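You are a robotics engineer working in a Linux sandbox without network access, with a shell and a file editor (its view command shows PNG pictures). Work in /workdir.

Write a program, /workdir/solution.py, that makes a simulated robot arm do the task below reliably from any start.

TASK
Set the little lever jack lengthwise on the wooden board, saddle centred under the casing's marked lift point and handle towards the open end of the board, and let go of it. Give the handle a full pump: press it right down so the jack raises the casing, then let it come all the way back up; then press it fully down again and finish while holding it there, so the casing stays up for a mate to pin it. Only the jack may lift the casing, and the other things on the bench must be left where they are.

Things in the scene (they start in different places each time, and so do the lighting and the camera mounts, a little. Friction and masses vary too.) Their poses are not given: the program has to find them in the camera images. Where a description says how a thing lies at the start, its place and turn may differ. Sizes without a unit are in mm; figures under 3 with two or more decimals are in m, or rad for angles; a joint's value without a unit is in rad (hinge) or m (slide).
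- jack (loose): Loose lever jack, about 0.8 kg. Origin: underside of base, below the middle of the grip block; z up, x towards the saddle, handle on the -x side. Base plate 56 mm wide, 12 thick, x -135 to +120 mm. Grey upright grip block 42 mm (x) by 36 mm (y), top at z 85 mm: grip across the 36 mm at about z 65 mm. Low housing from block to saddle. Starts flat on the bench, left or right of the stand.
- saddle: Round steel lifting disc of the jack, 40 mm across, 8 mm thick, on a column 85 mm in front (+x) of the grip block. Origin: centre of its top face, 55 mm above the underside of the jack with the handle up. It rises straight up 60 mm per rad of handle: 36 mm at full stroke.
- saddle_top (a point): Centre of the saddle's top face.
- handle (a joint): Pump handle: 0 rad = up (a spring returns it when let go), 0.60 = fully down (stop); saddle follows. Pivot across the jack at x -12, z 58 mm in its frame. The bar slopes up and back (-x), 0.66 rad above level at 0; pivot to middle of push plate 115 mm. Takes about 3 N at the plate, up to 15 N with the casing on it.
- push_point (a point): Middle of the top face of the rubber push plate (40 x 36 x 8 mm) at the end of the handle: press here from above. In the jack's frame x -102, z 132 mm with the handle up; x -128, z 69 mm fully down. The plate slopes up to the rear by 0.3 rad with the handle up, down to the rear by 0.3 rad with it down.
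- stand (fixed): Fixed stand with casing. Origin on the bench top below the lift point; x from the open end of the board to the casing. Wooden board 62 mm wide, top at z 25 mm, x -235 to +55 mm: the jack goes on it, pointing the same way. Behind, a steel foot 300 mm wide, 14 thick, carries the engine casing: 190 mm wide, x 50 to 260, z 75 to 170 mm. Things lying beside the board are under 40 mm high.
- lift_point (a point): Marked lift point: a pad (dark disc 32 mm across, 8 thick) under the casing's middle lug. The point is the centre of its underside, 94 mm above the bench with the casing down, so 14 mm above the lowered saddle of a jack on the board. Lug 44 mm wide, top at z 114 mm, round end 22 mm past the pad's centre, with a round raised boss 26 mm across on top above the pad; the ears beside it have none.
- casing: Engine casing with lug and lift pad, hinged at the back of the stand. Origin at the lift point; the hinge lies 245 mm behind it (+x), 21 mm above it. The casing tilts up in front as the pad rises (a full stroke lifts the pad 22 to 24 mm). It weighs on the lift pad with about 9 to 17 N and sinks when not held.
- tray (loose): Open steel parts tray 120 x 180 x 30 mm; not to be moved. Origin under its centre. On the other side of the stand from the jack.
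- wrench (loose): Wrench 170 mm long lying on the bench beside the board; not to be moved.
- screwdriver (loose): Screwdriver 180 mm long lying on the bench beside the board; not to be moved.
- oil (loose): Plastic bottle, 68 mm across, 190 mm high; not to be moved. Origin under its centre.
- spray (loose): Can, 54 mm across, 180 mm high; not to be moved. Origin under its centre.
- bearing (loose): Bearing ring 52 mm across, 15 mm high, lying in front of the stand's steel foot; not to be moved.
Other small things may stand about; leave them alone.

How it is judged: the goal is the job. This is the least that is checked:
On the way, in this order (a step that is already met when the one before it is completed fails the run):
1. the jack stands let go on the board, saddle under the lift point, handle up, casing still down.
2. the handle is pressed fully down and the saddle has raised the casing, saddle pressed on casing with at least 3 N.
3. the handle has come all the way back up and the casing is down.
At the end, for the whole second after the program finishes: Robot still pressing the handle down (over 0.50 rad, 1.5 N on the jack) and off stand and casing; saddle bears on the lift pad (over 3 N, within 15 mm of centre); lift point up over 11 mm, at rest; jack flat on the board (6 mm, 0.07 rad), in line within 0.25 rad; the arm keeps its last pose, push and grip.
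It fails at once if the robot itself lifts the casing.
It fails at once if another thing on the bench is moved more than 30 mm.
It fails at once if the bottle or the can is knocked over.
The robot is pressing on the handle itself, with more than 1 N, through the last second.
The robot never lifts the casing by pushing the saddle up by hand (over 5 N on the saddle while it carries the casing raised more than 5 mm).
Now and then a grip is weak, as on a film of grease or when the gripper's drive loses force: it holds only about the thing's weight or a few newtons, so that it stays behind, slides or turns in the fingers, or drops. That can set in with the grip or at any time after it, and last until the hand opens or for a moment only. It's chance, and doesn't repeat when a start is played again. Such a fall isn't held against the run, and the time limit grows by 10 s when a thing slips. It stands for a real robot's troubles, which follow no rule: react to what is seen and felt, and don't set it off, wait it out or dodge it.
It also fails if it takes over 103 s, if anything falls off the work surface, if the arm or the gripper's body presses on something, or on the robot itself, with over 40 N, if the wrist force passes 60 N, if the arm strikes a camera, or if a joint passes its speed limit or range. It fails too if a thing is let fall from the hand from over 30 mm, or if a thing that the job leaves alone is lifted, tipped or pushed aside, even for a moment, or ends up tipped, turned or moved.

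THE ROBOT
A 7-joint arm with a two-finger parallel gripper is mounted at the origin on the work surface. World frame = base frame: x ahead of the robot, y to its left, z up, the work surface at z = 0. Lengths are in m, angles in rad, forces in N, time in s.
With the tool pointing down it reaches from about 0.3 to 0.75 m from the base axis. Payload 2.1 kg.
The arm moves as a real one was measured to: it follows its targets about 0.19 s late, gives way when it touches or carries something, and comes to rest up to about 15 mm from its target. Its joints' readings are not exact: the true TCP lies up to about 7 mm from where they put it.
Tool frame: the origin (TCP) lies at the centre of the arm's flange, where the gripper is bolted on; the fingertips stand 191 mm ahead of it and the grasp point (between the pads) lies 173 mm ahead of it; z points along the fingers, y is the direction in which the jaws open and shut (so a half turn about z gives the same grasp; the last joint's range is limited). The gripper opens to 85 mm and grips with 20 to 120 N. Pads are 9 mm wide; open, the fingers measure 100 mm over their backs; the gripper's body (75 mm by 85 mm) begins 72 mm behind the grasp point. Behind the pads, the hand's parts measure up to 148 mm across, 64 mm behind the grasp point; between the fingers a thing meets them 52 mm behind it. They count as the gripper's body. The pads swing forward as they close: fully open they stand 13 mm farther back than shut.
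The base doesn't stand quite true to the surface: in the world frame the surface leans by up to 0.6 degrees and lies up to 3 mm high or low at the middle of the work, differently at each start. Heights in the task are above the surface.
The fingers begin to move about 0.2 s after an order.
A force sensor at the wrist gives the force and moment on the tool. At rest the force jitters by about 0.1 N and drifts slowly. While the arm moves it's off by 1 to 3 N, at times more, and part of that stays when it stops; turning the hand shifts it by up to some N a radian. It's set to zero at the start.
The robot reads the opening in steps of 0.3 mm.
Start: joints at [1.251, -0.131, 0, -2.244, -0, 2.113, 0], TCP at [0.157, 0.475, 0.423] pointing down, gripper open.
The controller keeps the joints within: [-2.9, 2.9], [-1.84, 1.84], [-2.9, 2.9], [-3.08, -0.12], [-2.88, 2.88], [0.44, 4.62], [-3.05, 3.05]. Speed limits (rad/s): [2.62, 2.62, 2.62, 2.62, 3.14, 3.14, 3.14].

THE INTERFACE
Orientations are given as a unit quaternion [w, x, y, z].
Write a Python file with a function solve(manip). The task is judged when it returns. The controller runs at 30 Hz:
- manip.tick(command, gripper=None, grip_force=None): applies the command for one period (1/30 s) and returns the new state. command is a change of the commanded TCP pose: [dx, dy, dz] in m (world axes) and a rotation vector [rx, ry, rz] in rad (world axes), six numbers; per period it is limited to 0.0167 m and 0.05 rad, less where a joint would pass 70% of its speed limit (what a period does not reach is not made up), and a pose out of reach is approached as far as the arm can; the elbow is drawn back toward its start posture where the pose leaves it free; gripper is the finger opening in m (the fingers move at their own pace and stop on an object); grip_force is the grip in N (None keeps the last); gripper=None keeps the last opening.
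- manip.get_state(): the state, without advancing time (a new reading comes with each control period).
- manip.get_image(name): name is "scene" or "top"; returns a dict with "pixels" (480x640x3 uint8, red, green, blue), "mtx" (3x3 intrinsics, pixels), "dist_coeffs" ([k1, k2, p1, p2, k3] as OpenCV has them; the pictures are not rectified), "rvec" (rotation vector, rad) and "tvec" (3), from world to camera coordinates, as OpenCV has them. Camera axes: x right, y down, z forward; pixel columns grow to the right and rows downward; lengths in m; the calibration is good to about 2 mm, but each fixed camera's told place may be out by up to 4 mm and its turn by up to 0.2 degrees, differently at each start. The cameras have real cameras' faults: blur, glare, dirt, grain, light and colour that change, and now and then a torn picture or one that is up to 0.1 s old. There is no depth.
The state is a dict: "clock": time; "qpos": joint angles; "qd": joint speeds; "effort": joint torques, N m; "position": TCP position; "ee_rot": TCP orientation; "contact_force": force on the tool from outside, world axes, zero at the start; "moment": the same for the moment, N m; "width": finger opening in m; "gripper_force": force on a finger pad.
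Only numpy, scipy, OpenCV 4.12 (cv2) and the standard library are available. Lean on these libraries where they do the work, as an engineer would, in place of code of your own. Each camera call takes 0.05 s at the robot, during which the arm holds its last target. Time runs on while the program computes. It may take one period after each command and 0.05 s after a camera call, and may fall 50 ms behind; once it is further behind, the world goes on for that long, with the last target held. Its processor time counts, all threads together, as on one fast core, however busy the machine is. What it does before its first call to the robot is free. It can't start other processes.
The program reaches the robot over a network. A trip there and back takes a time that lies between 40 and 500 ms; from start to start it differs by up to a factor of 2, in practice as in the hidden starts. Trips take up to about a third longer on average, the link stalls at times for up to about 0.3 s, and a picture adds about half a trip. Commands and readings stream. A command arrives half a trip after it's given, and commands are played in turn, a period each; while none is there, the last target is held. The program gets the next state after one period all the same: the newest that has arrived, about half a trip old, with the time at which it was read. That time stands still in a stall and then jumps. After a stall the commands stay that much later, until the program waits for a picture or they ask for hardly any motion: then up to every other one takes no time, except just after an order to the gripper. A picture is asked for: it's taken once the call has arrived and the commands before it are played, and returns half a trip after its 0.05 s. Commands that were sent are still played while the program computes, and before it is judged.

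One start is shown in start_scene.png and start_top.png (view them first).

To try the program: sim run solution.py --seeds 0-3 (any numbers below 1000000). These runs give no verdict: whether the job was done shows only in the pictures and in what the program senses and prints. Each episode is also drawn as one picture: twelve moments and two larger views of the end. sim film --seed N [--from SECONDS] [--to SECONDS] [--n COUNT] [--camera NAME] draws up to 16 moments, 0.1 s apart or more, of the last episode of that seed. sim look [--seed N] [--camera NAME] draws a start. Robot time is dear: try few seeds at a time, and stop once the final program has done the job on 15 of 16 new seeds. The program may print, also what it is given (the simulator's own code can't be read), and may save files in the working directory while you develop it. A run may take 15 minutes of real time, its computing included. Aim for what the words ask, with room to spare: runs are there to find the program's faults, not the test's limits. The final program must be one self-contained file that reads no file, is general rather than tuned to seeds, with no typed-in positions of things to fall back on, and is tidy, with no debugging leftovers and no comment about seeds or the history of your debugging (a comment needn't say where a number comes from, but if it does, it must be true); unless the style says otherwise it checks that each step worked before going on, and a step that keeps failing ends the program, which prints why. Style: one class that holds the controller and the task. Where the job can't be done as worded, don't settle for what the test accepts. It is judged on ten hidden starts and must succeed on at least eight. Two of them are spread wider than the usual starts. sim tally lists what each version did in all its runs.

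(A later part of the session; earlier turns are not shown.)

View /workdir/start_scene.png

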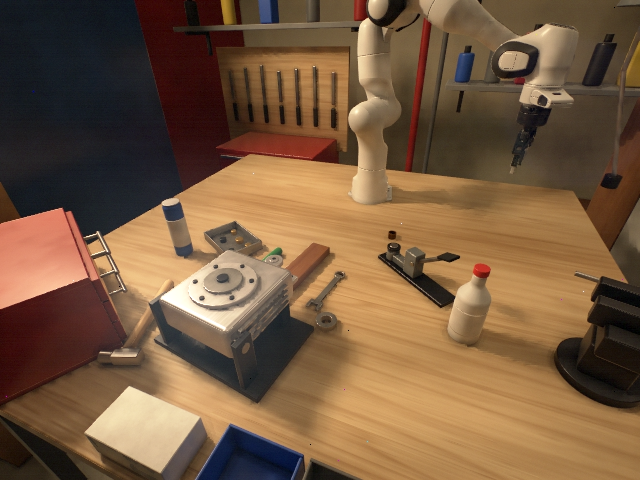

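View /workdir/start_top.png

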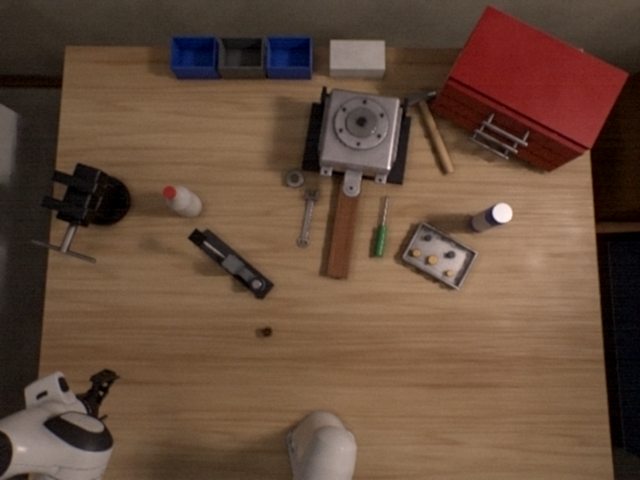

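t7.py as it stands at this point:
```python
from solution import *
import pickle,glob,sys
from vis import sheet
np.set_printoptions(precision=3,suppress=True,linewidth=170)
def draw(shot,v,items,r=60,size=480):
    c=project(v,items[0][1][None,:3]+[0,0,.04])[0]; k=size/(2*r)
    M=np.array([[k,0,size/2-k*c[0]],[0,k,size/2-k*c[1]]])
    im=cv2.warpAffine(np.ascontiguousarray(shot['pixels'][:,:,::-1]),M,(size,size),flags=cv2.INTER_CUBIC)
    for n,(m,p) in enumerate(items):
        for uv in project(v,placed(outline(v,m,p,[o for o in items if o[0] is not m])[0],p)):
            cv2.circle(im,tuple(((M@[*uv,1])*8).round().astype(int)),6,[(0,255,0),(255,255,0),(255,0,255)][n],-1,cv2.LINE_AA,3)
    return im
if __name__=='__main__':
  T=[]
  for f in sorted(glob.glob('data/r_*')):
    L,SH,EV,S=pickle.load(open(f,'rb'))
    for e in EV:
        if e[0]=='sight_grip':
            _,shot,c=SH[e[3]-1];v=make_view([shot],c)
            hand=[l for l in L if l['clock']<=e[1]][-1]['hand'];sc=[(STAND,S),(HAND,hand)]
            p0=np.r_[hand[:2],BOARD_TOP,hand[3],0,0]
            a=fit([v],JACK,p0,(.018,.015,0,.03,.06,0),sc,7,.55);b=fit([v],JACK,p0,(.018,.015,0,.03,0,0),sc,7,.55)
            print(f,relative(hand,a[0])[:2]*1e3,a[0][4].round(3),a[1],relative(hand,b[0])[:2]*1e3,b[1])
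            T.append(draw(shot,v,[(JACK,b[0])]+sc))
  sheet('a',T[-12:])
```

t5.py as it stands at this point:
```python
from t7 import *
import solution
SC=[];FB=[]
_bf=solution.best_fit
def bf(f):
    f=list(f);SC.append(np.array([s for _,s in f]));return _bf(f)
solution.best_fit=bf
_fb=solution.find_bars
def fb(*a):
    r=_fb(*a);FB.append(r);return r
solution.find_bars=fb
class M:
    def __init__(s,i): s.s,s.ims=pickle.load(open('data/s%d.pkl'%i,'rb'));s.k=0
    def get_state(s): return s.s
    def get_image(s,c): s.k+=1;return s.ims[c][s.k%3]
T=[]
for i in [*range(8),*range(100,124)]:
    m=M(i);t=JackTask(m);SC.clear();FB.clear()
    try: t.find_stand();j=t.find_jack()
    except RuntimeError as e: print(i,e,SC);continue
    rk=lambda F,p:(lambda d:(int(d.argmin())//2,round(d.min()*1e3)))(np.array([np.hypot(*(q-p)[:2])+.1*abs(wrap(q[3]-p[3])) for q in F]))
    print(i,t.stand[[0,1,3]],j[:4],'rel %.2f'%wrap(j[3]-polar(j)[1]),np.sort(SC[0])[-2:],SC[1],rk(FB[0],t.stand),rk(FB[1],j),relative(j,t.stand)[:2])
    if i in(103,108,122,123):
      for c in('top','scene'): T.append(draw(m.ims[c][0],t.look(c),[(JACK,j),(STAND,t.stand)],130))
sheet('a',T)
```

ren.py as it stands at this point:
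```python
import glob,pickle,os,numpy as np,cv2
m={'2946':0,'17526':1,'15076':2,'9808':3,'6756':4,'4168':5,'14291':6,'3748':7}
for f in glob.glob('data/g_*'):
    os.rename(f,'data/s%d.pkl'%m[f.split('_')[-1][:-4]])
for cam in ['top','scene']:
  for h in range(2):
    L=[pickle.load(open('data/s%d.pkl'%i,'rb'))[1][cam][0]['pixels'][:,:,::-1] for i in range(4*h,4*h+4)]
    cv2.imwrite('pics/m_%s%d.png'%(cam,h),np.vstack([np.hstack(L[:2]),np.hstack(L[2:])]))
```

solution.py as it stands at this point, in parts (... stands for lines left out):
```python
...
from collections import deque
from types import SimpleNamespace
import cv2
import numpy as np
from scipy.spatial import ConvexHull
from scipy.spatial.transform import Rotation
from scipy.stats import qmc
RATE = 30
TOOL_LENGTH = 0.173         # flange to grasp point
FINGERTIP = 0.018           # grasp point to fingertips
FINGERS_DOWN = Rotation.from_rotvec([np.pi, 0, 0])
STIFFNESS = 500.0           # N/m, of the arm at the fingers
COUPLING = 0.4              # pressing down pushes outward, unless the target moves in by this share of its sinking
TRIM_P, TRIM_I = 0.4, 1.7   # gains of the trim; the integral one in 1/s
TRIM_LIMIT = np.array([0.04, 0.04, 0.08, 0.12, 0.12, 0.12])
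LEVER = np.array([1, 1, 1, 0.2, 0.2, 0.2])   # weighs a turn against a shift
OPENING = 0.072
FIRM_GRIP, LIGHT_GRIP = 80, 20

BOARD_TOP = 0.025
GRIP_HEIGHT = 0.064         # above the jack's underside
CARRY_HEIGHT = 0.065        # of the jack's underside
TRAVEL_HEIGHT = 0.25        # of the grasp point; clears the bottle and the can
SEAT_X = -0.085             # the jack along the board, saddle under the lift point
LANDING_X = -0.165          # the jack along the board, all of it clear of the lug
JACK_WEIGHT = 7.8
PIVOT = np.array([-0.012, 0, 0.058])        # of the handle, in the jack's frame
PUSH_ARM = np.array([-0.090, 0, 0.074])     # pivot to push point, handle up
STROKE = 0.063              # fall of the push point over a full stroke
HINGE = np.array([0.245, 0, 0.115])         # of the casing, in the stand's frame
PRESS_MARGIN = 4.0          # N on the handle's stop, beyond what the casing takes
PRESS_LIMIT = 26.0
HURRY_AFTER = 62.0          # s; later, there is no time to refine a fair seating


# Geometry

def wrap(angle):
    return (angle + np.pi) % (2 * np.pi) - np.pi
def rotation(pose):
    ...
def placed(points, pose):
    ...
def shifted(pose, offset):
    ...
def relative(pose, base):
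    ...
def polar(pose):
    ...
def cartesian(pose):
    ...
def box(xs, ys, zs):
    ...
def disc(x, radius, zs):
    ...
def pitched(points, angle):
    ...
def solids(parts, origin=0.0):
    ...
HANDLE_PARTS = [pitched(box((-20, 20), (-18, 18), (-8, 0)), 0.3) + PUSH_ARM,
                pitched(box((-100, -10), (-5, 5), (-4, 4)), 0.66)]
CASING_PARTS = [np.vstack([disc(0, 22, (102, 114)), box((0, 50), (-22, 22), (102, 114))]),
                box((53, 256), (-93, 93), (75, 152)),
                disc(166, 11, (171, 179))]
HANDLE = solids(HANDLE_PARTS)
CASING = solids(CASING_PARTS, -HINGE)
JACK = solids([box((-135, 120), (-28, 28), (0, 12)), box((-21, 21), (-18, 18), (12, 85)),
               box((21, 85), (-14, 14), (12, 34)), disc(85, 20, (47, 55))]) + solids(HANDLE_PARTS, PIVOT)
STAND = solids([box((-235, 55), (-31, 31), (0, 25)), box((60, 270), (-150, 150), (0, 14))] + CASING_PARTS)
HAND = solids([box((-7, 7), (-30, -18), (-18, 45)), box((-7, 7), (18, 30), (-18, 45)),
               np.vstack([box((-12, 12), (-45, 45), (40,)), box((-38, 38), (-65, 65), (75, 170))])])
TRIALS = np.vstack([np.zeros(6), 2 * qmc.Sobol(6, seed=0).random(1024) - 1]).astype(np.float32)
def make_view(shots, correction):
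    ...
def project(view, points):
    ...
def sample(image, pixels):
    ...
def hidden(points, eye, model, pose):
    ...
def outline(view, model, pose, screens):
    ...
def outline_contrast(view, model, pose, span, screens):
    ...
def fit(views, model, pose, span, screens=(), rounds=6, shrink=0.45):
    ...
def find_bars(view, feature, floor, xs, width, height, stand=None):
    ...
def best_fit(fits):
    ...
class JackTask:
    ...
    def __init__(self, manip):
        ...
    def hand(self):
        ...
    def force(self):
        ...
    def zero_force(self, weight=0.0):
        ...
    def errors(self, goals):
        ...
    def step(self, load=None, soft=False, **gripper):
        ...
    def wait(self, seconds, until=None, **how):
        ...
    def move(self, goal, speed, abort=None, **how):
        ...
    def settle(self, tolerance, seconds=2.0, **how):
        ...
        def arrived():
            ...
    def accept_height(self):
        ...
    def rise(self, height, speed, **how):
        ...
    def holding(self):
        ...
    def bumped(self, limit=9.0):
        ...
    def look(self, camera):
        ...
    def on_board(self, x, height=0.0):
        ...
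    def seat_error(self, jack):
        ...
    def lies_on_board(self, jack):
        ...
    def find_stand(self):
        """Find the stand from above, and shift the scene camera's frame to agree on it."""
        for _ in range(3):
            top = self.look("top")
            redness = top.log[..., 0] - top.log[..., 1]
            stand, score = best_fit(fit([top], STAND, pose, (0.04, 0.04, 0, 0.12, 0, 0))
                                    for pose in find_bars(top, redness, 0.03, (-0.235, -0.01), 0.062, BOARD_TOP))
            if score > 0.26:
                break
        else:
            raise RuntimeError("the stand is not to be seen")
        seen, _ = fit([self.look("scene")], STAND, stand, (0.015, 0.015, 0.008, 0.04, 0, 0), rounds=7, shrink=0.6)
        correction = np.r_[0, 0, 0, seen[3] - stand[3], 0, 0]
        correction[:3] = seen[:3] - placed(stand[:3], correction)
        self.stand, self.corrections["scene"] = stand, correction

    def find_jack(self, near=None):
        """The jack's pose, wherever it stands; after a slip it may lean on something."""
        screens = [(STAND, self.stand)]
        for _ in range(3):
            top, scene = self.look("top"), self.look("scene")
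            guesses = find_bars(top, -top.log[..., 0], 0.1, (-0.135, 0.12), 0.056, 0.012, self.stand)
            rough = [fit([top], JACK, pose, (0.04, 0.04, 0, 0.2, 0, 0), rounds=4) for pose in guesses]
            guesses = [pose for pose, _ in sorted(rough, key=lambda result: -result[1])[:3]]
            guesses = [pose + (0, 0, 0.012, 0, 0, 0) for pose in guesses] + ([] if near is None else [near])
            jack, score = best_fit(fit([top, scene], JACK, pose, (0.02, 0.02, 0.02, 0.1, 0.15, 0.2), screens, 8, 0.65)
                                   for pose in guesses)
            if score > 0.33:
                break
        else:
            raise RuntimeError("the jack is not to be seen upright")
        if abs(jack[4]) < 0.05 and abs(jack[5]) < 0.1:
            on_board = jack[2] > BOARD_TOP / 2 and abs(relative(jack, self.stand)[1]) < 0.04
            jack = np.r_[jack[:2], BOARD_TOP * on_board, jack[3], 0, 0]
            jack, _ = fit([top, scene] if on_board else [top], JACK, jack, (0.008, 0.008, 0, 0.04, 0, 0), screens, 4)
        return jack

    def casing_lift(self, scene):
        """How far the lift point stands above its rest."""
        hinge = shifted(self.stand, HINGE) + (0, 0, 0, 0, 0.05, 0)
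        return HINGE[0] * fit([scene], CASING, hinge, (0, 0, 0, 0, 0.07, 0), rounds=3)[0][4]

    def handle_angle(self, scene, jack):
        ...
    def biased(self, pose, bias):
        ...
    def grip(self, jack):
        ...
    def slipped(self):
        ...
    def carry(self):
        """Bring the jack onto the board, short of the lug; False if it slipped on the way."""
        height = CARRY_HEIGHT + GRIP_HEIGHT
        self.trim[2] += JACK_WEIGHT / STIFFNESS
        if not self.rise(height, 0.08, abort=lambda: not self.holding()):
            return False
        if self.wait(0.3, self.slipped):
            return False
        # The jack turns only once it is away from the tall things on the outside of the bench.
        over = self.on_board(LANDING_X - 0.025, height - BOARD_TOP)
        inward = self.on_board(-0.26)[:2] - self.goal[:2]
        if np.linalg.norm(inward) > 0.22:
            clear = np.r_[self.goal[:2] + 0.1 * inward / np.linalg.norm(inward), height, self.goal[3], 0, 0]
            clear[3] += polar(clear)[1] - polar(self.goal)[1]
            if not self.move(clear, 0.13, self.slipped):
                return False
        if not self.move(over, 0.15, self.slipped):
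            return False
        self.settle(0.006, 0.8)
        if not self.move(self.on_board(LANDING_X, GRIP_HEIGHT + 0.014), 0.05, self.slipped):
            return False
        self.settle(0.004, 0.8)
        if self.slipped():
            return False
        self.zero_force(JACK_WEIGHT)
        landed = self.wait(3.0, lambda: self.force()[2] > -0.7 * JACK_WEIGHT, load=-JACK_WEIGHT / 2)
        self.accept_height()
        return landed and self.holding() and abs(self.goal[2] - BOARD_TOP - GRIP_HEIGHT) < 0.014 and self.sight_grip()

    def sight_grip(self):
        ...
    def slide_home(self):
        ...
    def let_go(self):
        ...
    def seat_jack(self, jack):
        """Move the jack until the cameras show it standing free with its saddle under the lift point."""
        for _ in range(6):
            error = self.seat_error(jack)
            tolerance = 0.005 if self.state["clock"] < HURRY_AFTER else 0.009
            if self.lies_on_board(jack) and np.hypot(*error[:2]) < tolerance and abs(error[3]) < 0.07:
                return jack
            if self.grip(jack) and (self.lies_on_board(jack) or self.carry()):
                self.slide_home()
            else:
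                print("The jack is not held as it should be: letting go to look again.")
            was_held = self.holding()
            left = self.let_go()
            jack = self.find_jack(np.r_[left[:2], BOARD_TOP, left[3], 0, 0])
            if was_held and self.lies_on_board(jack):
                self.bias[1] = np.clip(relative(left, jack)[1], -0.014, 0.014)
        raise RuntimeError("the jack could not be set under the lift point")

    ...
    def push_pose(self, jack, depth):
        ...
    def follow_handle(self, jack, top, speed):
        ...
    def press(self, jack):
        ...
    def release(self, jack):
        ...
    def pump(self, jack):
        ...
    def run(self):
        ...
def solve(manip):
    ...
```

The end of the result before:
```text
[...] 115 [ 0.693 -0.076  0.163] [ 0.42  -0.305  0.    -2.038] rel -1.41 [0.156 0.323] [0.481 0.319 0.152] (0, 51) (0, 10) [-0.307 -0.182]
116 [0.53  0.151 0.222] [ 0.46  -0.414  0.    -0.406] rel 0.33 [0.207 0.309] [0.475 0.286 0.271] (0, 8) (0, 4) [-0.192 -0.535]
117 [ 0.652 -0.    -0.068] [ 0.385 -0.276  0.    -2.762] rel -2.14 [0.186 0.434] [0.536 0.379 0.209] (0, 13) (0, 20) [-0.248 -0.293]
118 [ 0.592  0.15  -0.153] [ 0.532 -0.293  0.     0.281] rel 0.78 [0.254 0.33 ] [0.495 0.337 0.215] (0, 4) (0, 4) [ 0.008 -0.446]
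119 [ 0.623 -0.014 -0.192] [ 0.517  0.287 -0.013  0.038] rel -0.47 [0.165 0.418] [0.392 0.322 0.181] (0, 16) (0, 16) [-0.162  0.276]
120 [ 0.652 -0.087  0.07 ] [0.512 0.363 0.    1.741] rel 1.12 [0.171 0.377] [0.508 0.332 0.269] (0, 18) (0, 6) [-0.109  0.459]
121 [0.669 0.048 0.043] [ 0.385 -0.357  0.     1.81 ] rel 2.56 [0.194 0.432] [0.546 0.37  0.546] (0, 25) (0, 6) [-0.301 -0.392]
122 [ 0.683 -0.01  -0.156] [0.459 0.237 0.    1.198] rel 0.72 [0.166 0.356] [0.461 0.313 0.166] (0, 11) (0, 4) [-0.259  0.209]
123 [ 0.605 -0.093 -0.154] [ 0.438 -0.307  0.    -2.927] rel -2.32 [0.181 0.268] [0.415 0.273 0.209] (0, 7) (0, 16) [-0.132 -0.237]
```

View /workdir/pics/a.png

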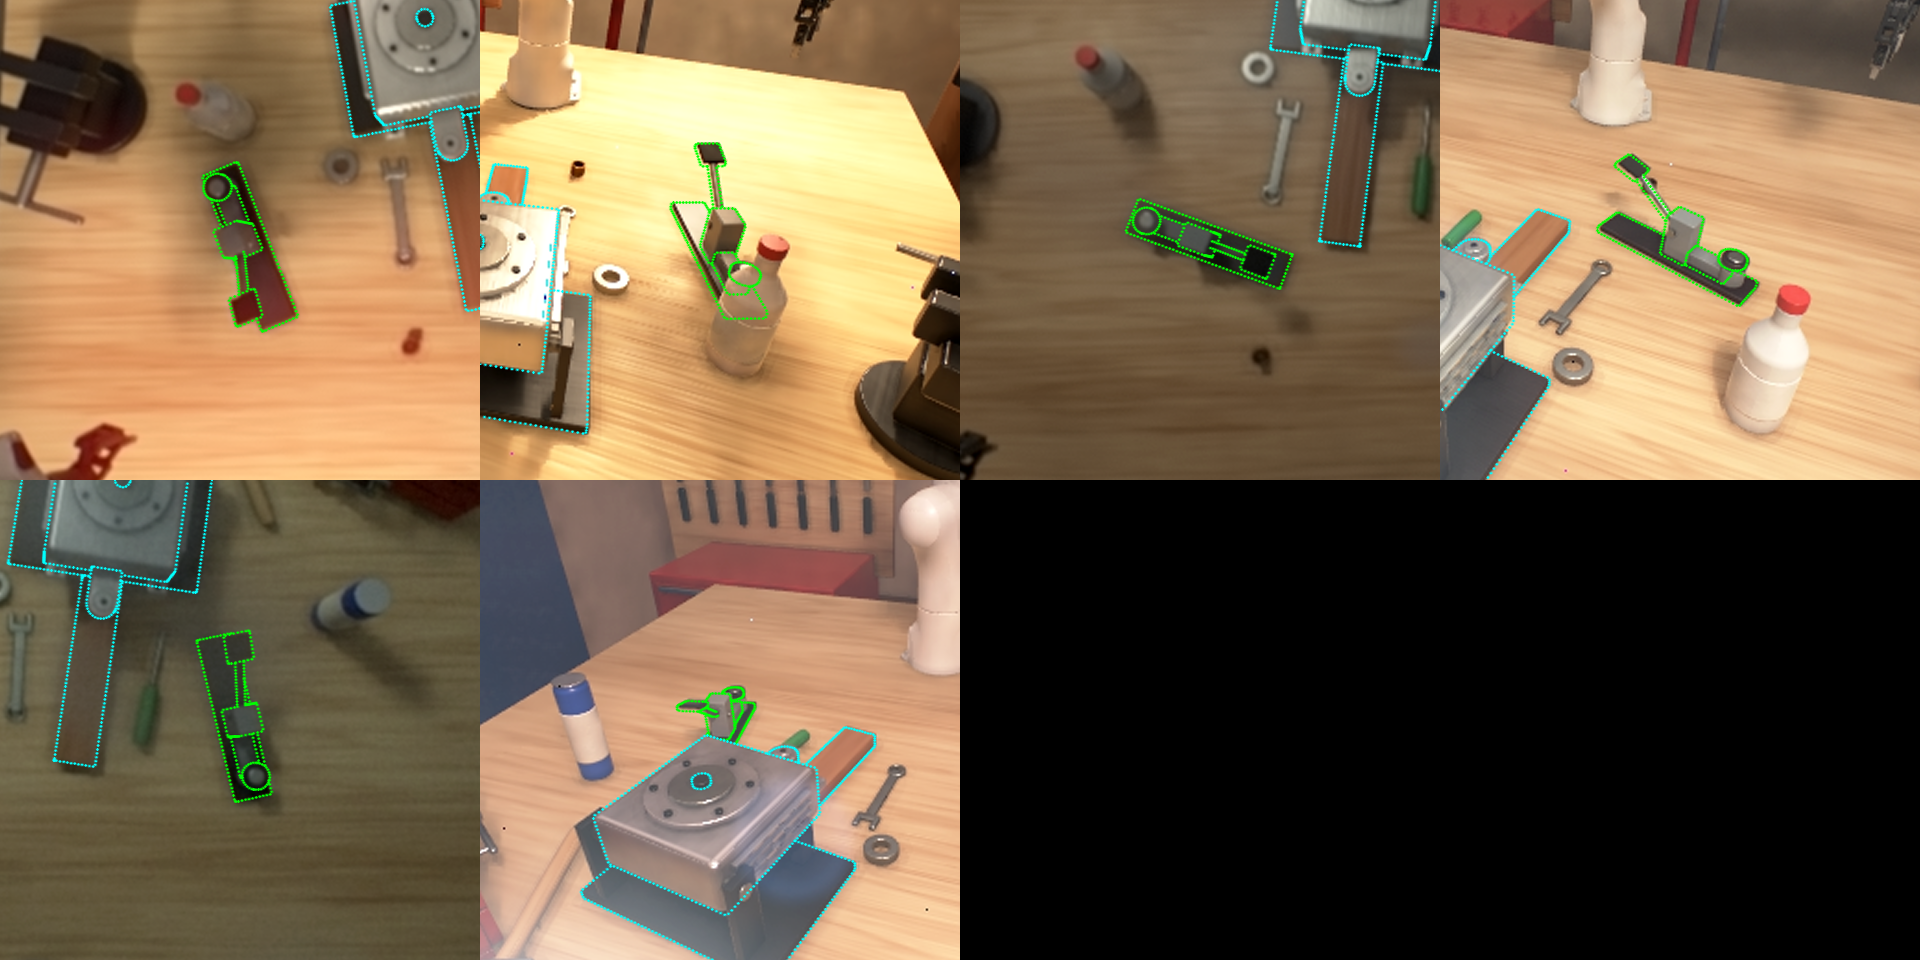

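```bash
cd /workdir; python3 - <<'E'
s=open('solution.py').read()
def rep(a,b,n=1):
    global s
    assert s.count(a)==n,(a,s.count(a))
    s=s.replace(a,b)
a=s.index("            stand, score = best_fit(fit([top], STAND");b=s.index("                break\n        else:\n            raise RuntimeError(\"the stand")
s=s[:a]+'''            bars = find_bars(top, redness, 0.03, (-0.235, -0.01), 0.062, BOARD_TOP)
            # Glare on the casing can pale one end of the board, so its place along the bar is left open.
            guesses = [shifted(bar, [x, 0, 0]) for bar in bars for x in (0, 0.05)]
            stand, _ = best_fit(fit([top], STAND, pose, (0.04, 0.04, 0, 0.12, 0, 0), rounds=4) for pose in guesses)
            stand, score = fit([top], STAND, stand, (0.01, 0.01, 0, 0.03, 0, 0), rounds=5)
            if score > 0.21:
'''+s[b:]
a=s.index("    def find_jack");b=s.index("    def casing_lift")
s=s[:a]+'''    def find_jack(self, left=None):
        """The jack's pose. Once it has been handled, and left near a pose, it may be on the board or lean on it."""
        screens = [(STAND, self.stand)]
        for _ in range(3):
            top, scene = views = self.look("top"), self.look("scene")
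            bars = find_bars(top, -top.log[..., 0], 0.1, (-0.135, 0.12), 0.056, 0.012, self.stand)
            rough = [fit([top], JACK, pose, (0.04, 0.04, 0, 0.2, 0, 0), rounds=4) for pose in bars]
            guesses = [pose for pose, _ in sorted(rough, key=lambda result: -result[1])[:3]]
            raised = []
            if left is not None:
                guesses.append(np.r_[left[:2], 0, left[3], 0, 0])
                raised = [pose + (0, 0, BOARD_TOP, 0, 0, 0) for pose in guesses
                          if abs(relative(pose, self.stand)[1]) < 0.04]
            jack, score = best_fit(fit(views, JACK, pose, (0.015, 0.015, 0, 0.08, 0, 0), screens, 5)
                                   for pose in guesses + raised)
            if left is not None:
                leaning, lean_score = best_fit(
                    fit(views, JACK, pose + (0, 0, 0.012, 0, 0, 0), (0.02, 0.02, 0.02, 0.1, 0.2, 0.25), screens, 9, 0.65)
                    for pose in guesses)
                if lean_score > max(1.08 * score, JACK_CONTRAST) and np.hypot(*leaning[4:]) > 0.06:
                    return leaning
            if score > JACK_CONTRAST:
                return jack
        raise RuntimeError("the jack is not to be seen upright")

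'''+s[b:]
rep("if score > 0.21:","if score > STAND_CONTRAST:")
rep("HURRY_AFTER =","STAND_CONTRAST, JACK_CONTRAST = 0.21, 0.28    # least outline contrast that counts as seen\nHURRY_AFTER =")
rep("jack = self.find_jack(np.r_[left[:2], BOARD_TOP, left[3], 0, 0])","jack = self.find_jack(left)")
a=s.index("        # The jack turns only once");b=s.index("        self.settle(0.006, 0.8)")
s=s[:a]+'''        # The jack turns only once it has backed away from the casing and from the tall things further out.
        x, y = relative(self.goal, self.stand)[:2]
        clear = shifted(self.stand, [min(x, TURNING_X), y - np.clip(y, -0.08, 0.08), height])
        clear[3] = self.goal[3] + polar(clear)[1] - polar(self.goal)[1]
        over = shifted(self.stand, [TURNING_X, 0, height])
        if not (self.move(clear, 0.13, self.slipped) and self.move(over, 0.15, self.slipped)):
            return False
'''+s[b:]
rep("JACK_WEIGHT = 7.8","TURNING_X = -0.19           # the jack along the board, with room to turn\nJACK_WEIGHT = 7.8")
rep("""            if self.grip(jack) and (self.lies_on_board(jack) or self.carry()):""","""            # A jack that is under the lug is never lifted: it would lift the casing.
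            slides = self.lies_on_board(jack) or np.hypot(*error[:2]) < 0.055
            if self.grip(jack) and (slides or self.carry()):""")
open('solution.py','w').write(s)
E
sed -i 's/np.sort(SC\[0\])\[-2:\]/np.sort(SC[0])[-3:]/; s/(103,108,122,123)/(108,114,119,123)/; s/,relative(j,t.stand)\[:2\])/,np.abs(t.find_jack(j)-j).max().round(3))/' t5.py; OPENBLAS_NUM_THREADS=1 python3 t5.py
```

View /workdir/pics/a.png

```text
0 [ 0.582  0.056 -0.247] [ 0.441 -0.302  0.    -0.929] rel -0.33 [0.345 0.345 0.345] [0.505 0.342 0.251] (0, 12) (0, 6) 0.004
1 [0.661 0.006 0.23 ] [ 0.553 -0.348  0.    -1.475] rel -0.91 [0.404 0.405 0.405] [0.501 0.331 0.254] (0, 12) (0, 6) 0.0
2 [ 0.684  0.04  -0.21 ] [ 0.492 -0.249  0.    -0.268] rel 0.20 [0.483 0.483 0.484] [0.565 0.365 0.191] (0, 17) (0, 3) 0.0
3 [0.628 0.028 0.037] [ 0.521 -0.313  0.     1.797] rel 2.34 [0.171 0.41  0.412] [0.563 0.367 0.151] (0, 7) (0, 9) 0.0
4 [ 0.701  0.077 -0.214] [ 0.487 -0.398  0.     0.814] rel 1.50 [0.305 0.429 0.432] [0.458 0.352 0.179] (0, 14) (0, 5) 0.0
5 [ 0.623 -0.078 -0.111] [ 0.5    0.27   0.    -1.712] rel -2.21 [0.15  0.408 0.408] [0.443 0.296 0.246] (0, 8) (0, 14) 0.0
6 [ 0.658 -0.039 -0.053] [ 0.592  0.309  0.    -1.466] rel -1.95 [0.423 0.423 0.426] [0.44  0.3   0.251] (0, 14) (0, 8) 0.001
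7 [ 0.678  0.129 -0.13 ] [ 0.403 -0.399  0.     2.514] rel -2.99 [0.172 0.407 0.407] [0.52  0.324 0.145] (0, 10) (0, 6) 0.0
100 [ 0.649  0.009 -0.229] [ 0.504  0.277  0.    -3.168] rel 2.61 [0.425 0.425 0.426] [0.424 0.318 0.201] (0, 12) (0, 9) 0.0
101 [ 0.693 -0.081  0.052] [ 0.47  -0.371  0.    -2.692] rel -2.02 [0.159 0.446 0.447] [0.428 0.3   0.281] (0, 9) (0, 14) 0.0
102 [ 0.619  0.028 -0.097] [ 0.528 -0.316  0.    -1.894] rel -1.36 [0.452 0.452 0.453] [0.477 0.176 0.303] (0, 11) (0, 15) 0.002
103 [0.576 0.089 0.176] [0.449 0.409 0.    0.383] rel -0.36 [0.224 0.407 0.407] [0.467 0.318 0.26 ] (0, 18) (0, 4) 0.0
104 [ 0.674 -0.012 -0.185] [0.418 0.318 0.    2.353] rel 1.70 [0.429 0.429 0.43 ] [0.5   0.327 0.169] (0, 21) (0, 4) 0.001
105 [0.707 0.15  0.007] [ 0.413 -0.348  0.    -2.107] rel -1.41 [0.368 0.37  0.371] [0.514 0.367 0.159] (0, 11) (0, 11) 0.0
106 [ 0.644 -0.038 -0.02 ] [0.592 0.228 0.    0.797] rel 0.43 [0.444 0.444 0.444] [0.522 0.366 0.309] (0, 6) (0, 4) 0.001
107 [ 0.719 -0.006  0.118] [ 0.434 -0.374  0.    -1.235] rel -0.52 [0.478 0.479 0.479] [0.509 0.36  0.271] (0, 8) (0, 9) 0.0
108 [ 0.676  0.035 -0.077] [ 0.431 -0.439  0.    -1.326] rel -0.53 [0.152 0.176 0.353] [0.539 0.283 0.263] (0, 84) (0, 4) 0.001
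109 [ 0.692 -0.051 -0.078] [0.422 0.208 0.    1.806] rel 1.35 [0.433 0.433 0.433] [0.556 0.358 0.287] (0, 10) (0, 6) 0.0
110 [0.604 0.003 0.011] [0.528 0.319 0.    1.419] rel 0.88 [0.408 0.408 0.408] [0.501 0.326 0.241] (0, 10) (0, 4) 0.0
111 [ 0.54  -0.107  0.087] [0.549 0.245 0.    2.097] rel 1.68 [0.444 0.444 0.445] [0.556 0.344 0.191] (0, 20) (0, 3) 0.002
112 [ 0.662  0.039 -0.237] [0.51  0.294 0.    0.992] rel 0.47 [0.352 0.353 0.353] [0.508 0.289 0.14 ] (0, 8) (0, 10) 0.0
113 [0.618 0.032 0.047] [ 0.447 -0.31   0.    -2.13 ] rel -1.52 [0.413 0.413 0.413] [0.488 0.326 0.14 ] (0, 12) (0, 7) 0.0
114 [ 0.643 -0.096  0.096] [ 0.454  0.397  0.    -0.196] rel -0.91 [0.436 0.437 0.437] [0.402 0.306 0.172] (0, 9) (1, 25) 0.0
115 [ 0.693 -0.076  0.162] [ 0.415 -0.308  0.    -2.055] rel -1.42 [0.156 0.323 0.323] [0.432 0.305 0.135] (0, 51) (0, 8) 0.0
116 [0.53  0.151 0.222] [ 0.46  -0.414  0.    -0.408] rel 0.32 [0.309 0.309 0.309] [0.475 0.285 0.264] (0, 8) (0, 4) 0.0
117 [ 0.652 -0.    -0.068] [ 0.385 -0.278  0.    -2.767] rel -2.14 [0.187 0.434 0.434] [0.534 0.361 0.199] (0, 13) (0, 22) 0.003
118 [ 0.592  0.15  -0.153] [ 0.531 -0.292  0.     0.276] rel 0.78 [0.239 0.33  0.33 ] [0.49  0.333 0.213] (0, 4) (0, 5) 0.0
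119 [ 0.624 -0.014 -0.193] [0.515 0.285 0.    0.042] rel -0.46 [0.166 0.417 0.417] [0.394 0.329 0.164] (0, 16) (0, 13) 0.0
120 [ 0.652 -0.087  0.071] [0.512 0.368 0.    1.73 ] rel 1.11 [0.188 0.282 0.377] [0.489 0.329 0.26 ] (0, 18) (0, 10) 0.001
121 [0.669 0.048 0.043] [ 0.385 -0.358  0.     1.819] rel 2.57 [0.432 0.432 0.432] [0.541 0.357 0.355] (0, 25) (0, 3) 0.0
122 [ 0.683 -0.01  -0.156] [0.458 0.239 0.    1.201] rel 0.72 [0.168 0.354 0.355] [0.445 0.296 0.14 ] (0, 11) (0, 7) 0.002
123 [ 0.605 -0.093 -0.154] [ 0.437 -0.307  0.    -2.927] rel -2.31 [0.181 0.267 0.268] [0.412 0.273 0.197] (0, 7) (0, 15) 0.0
```

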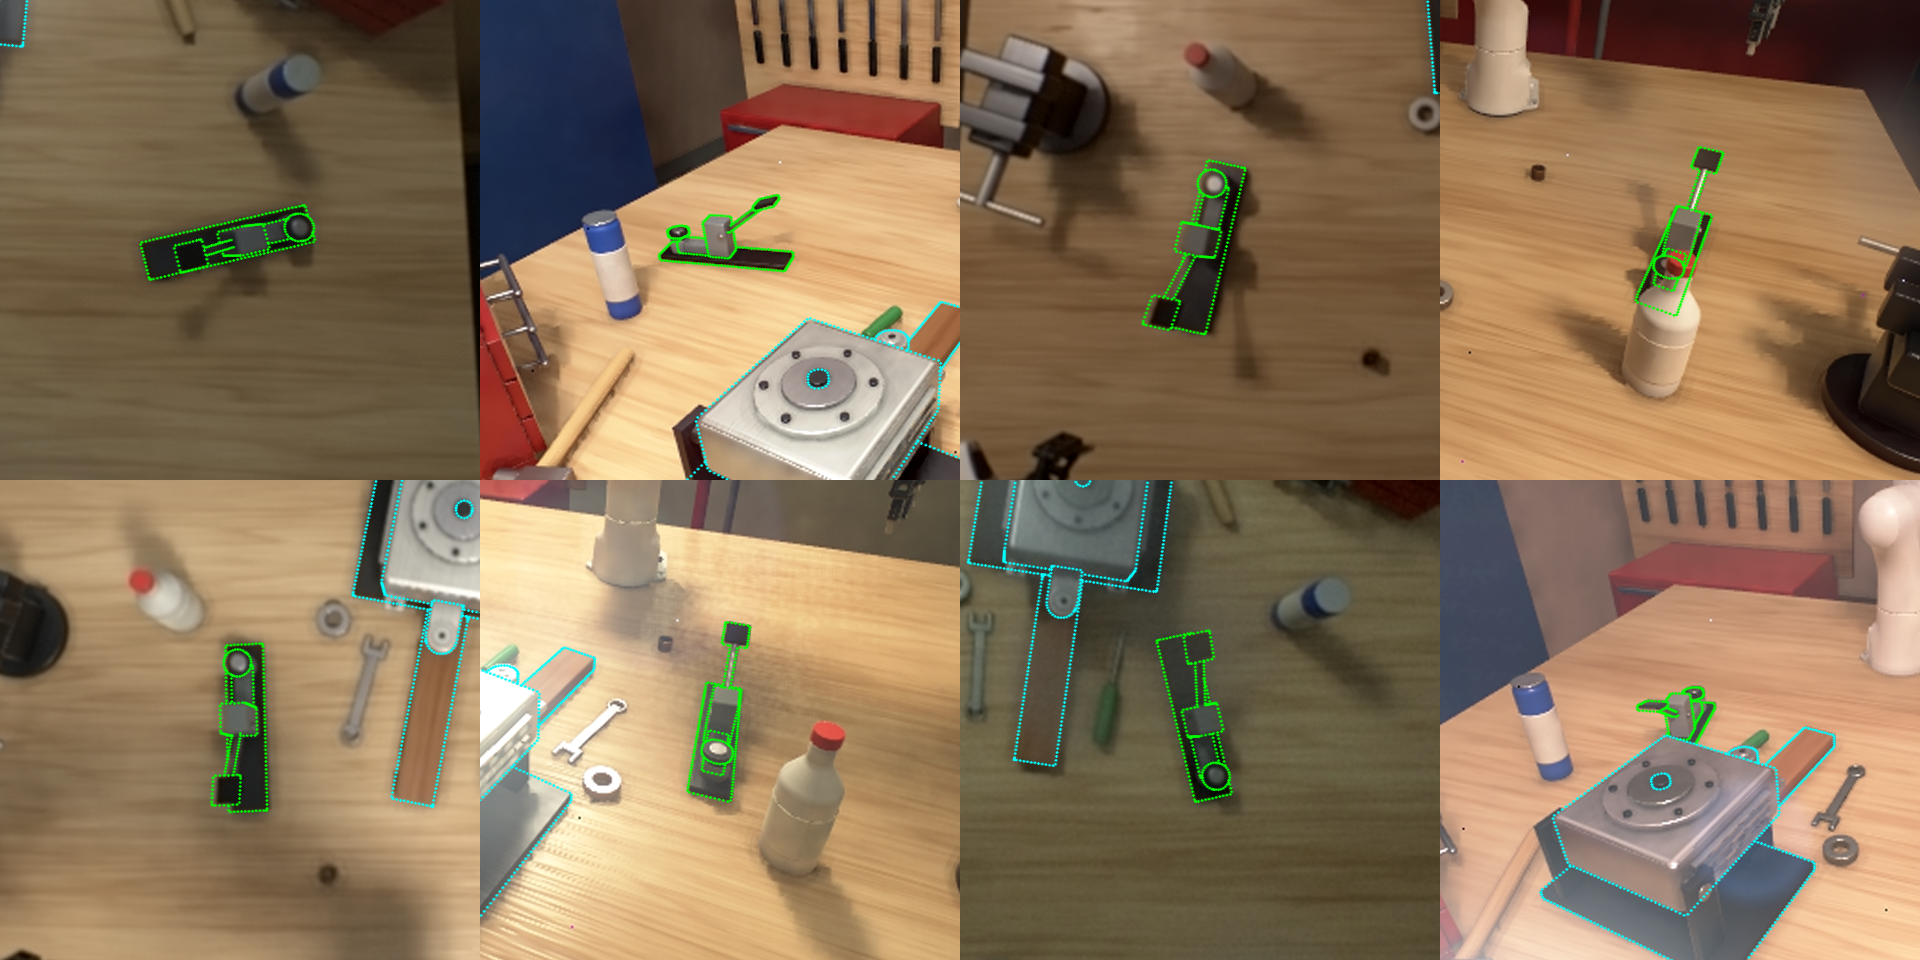

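```bash
cd /workdir; python3 - <<'E'
s=open('solution.py').read()
a="""            if score > JACK_CONTRAST:
                return jack
"""
b="""            if score > JACK_CONTRAST:
                # The two cameras agree closely only at the stand; elsewhere the one above has the last word.
                return jack if jack[2] > 0 else fit([top], JACK, jack, (0.012, 0.012, 0, 0.04, 0, 0), screens, 5)[0]
"""
assert a in s
open('solution.py','w').write(s.replace(a,b))
E
cat > t10.py <<'E'
from t7 import *
class M:
    def __init__(s,i): s.s,s.ims=pickle.load(open('data/s%d.pkl'%i,'rb'));s.k=0
    def get_state(s): return s.s
    def get_image(s,c): s.k+=1;return s.ims[c][s.k%3]
O=[]
for i in [*range(8),*range(100,124)]:
    t=JackTask(M(i));t.find_stand();o=[]
    for c in('top','scene'):
        v=t.look(c);g=np.mgrid[-30:31,-30:31]*.0005
        im=sample(v.log.mean(2),project(v,placed(np.c_[g[0].ravel(),g[1].ravel(),np.full(61*61,.119)],t.stand)).reshape(61,61,2))
        d=(cv2.GaussianBlur(im,(0,0),4)-cv2.GaussianBlur(im,(0,0),8))[16:45,16:45]
        o+=list((np.array(np.unravel_index(d.argmin(),d.shape))-14)*.5)
    O.append(o)
O=np.array(O);print(O.T,O.mean(0),O.std(0))
E
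OPENBLAS_NUM_THREADS=1 python3 t10.py
```

```text
[[ 1.   0.5 -1.  -1.   2.   0.5  2.5 -0.5  1.5  0.5  0.   0.   1.5  0.  -0.5  1.5  1.   0.5 -1.   1.   2.   2.5 -0.5  2.   0.  -1.   0.   1.5  2.   0.5  2.5  0.5]
 [-2.5  0.  -1.   0.   0.5 -2.  -0.5  0.5 -1.   0.5 -0.5  0.   0.5  1.   1.   0.   0.5  1.   0.   1.5  1.   0.5  1.   0.  -2.  -0.5 -2.  -1.  -1.5  1.   1.  -2. ]
 [-2.5 -0.5 -2.  -0.5 -2.  -3.  -2.  -1.5 -3.  -3.  -3.5  2.  -3.5 -1.5 -1.5 -1.5 -1.  -2.5 -1.  -4.5 -2.5 -1.5 -3.  -2.   0.5 -4.  -1.5 -1.  -2.  -1.  -2.5 -2. ]
 [-1.5 -1.  -1.5 -1.  -0.5 -2.  -1.5 -1.  -1.5  2.5 -0.5 -0.5 -1.5 -0.5 -1.5 -1.  -0.5 -0.5  0.5  0.  -1.   0.  -1.   0.   0.  -1.  -1.5 -2.5  0.5 -0.5 -1.5 -1.5]] [ 0.688 -0.156 -1.906 -0.781] [1.088 1.093 1.271 0.909]
```

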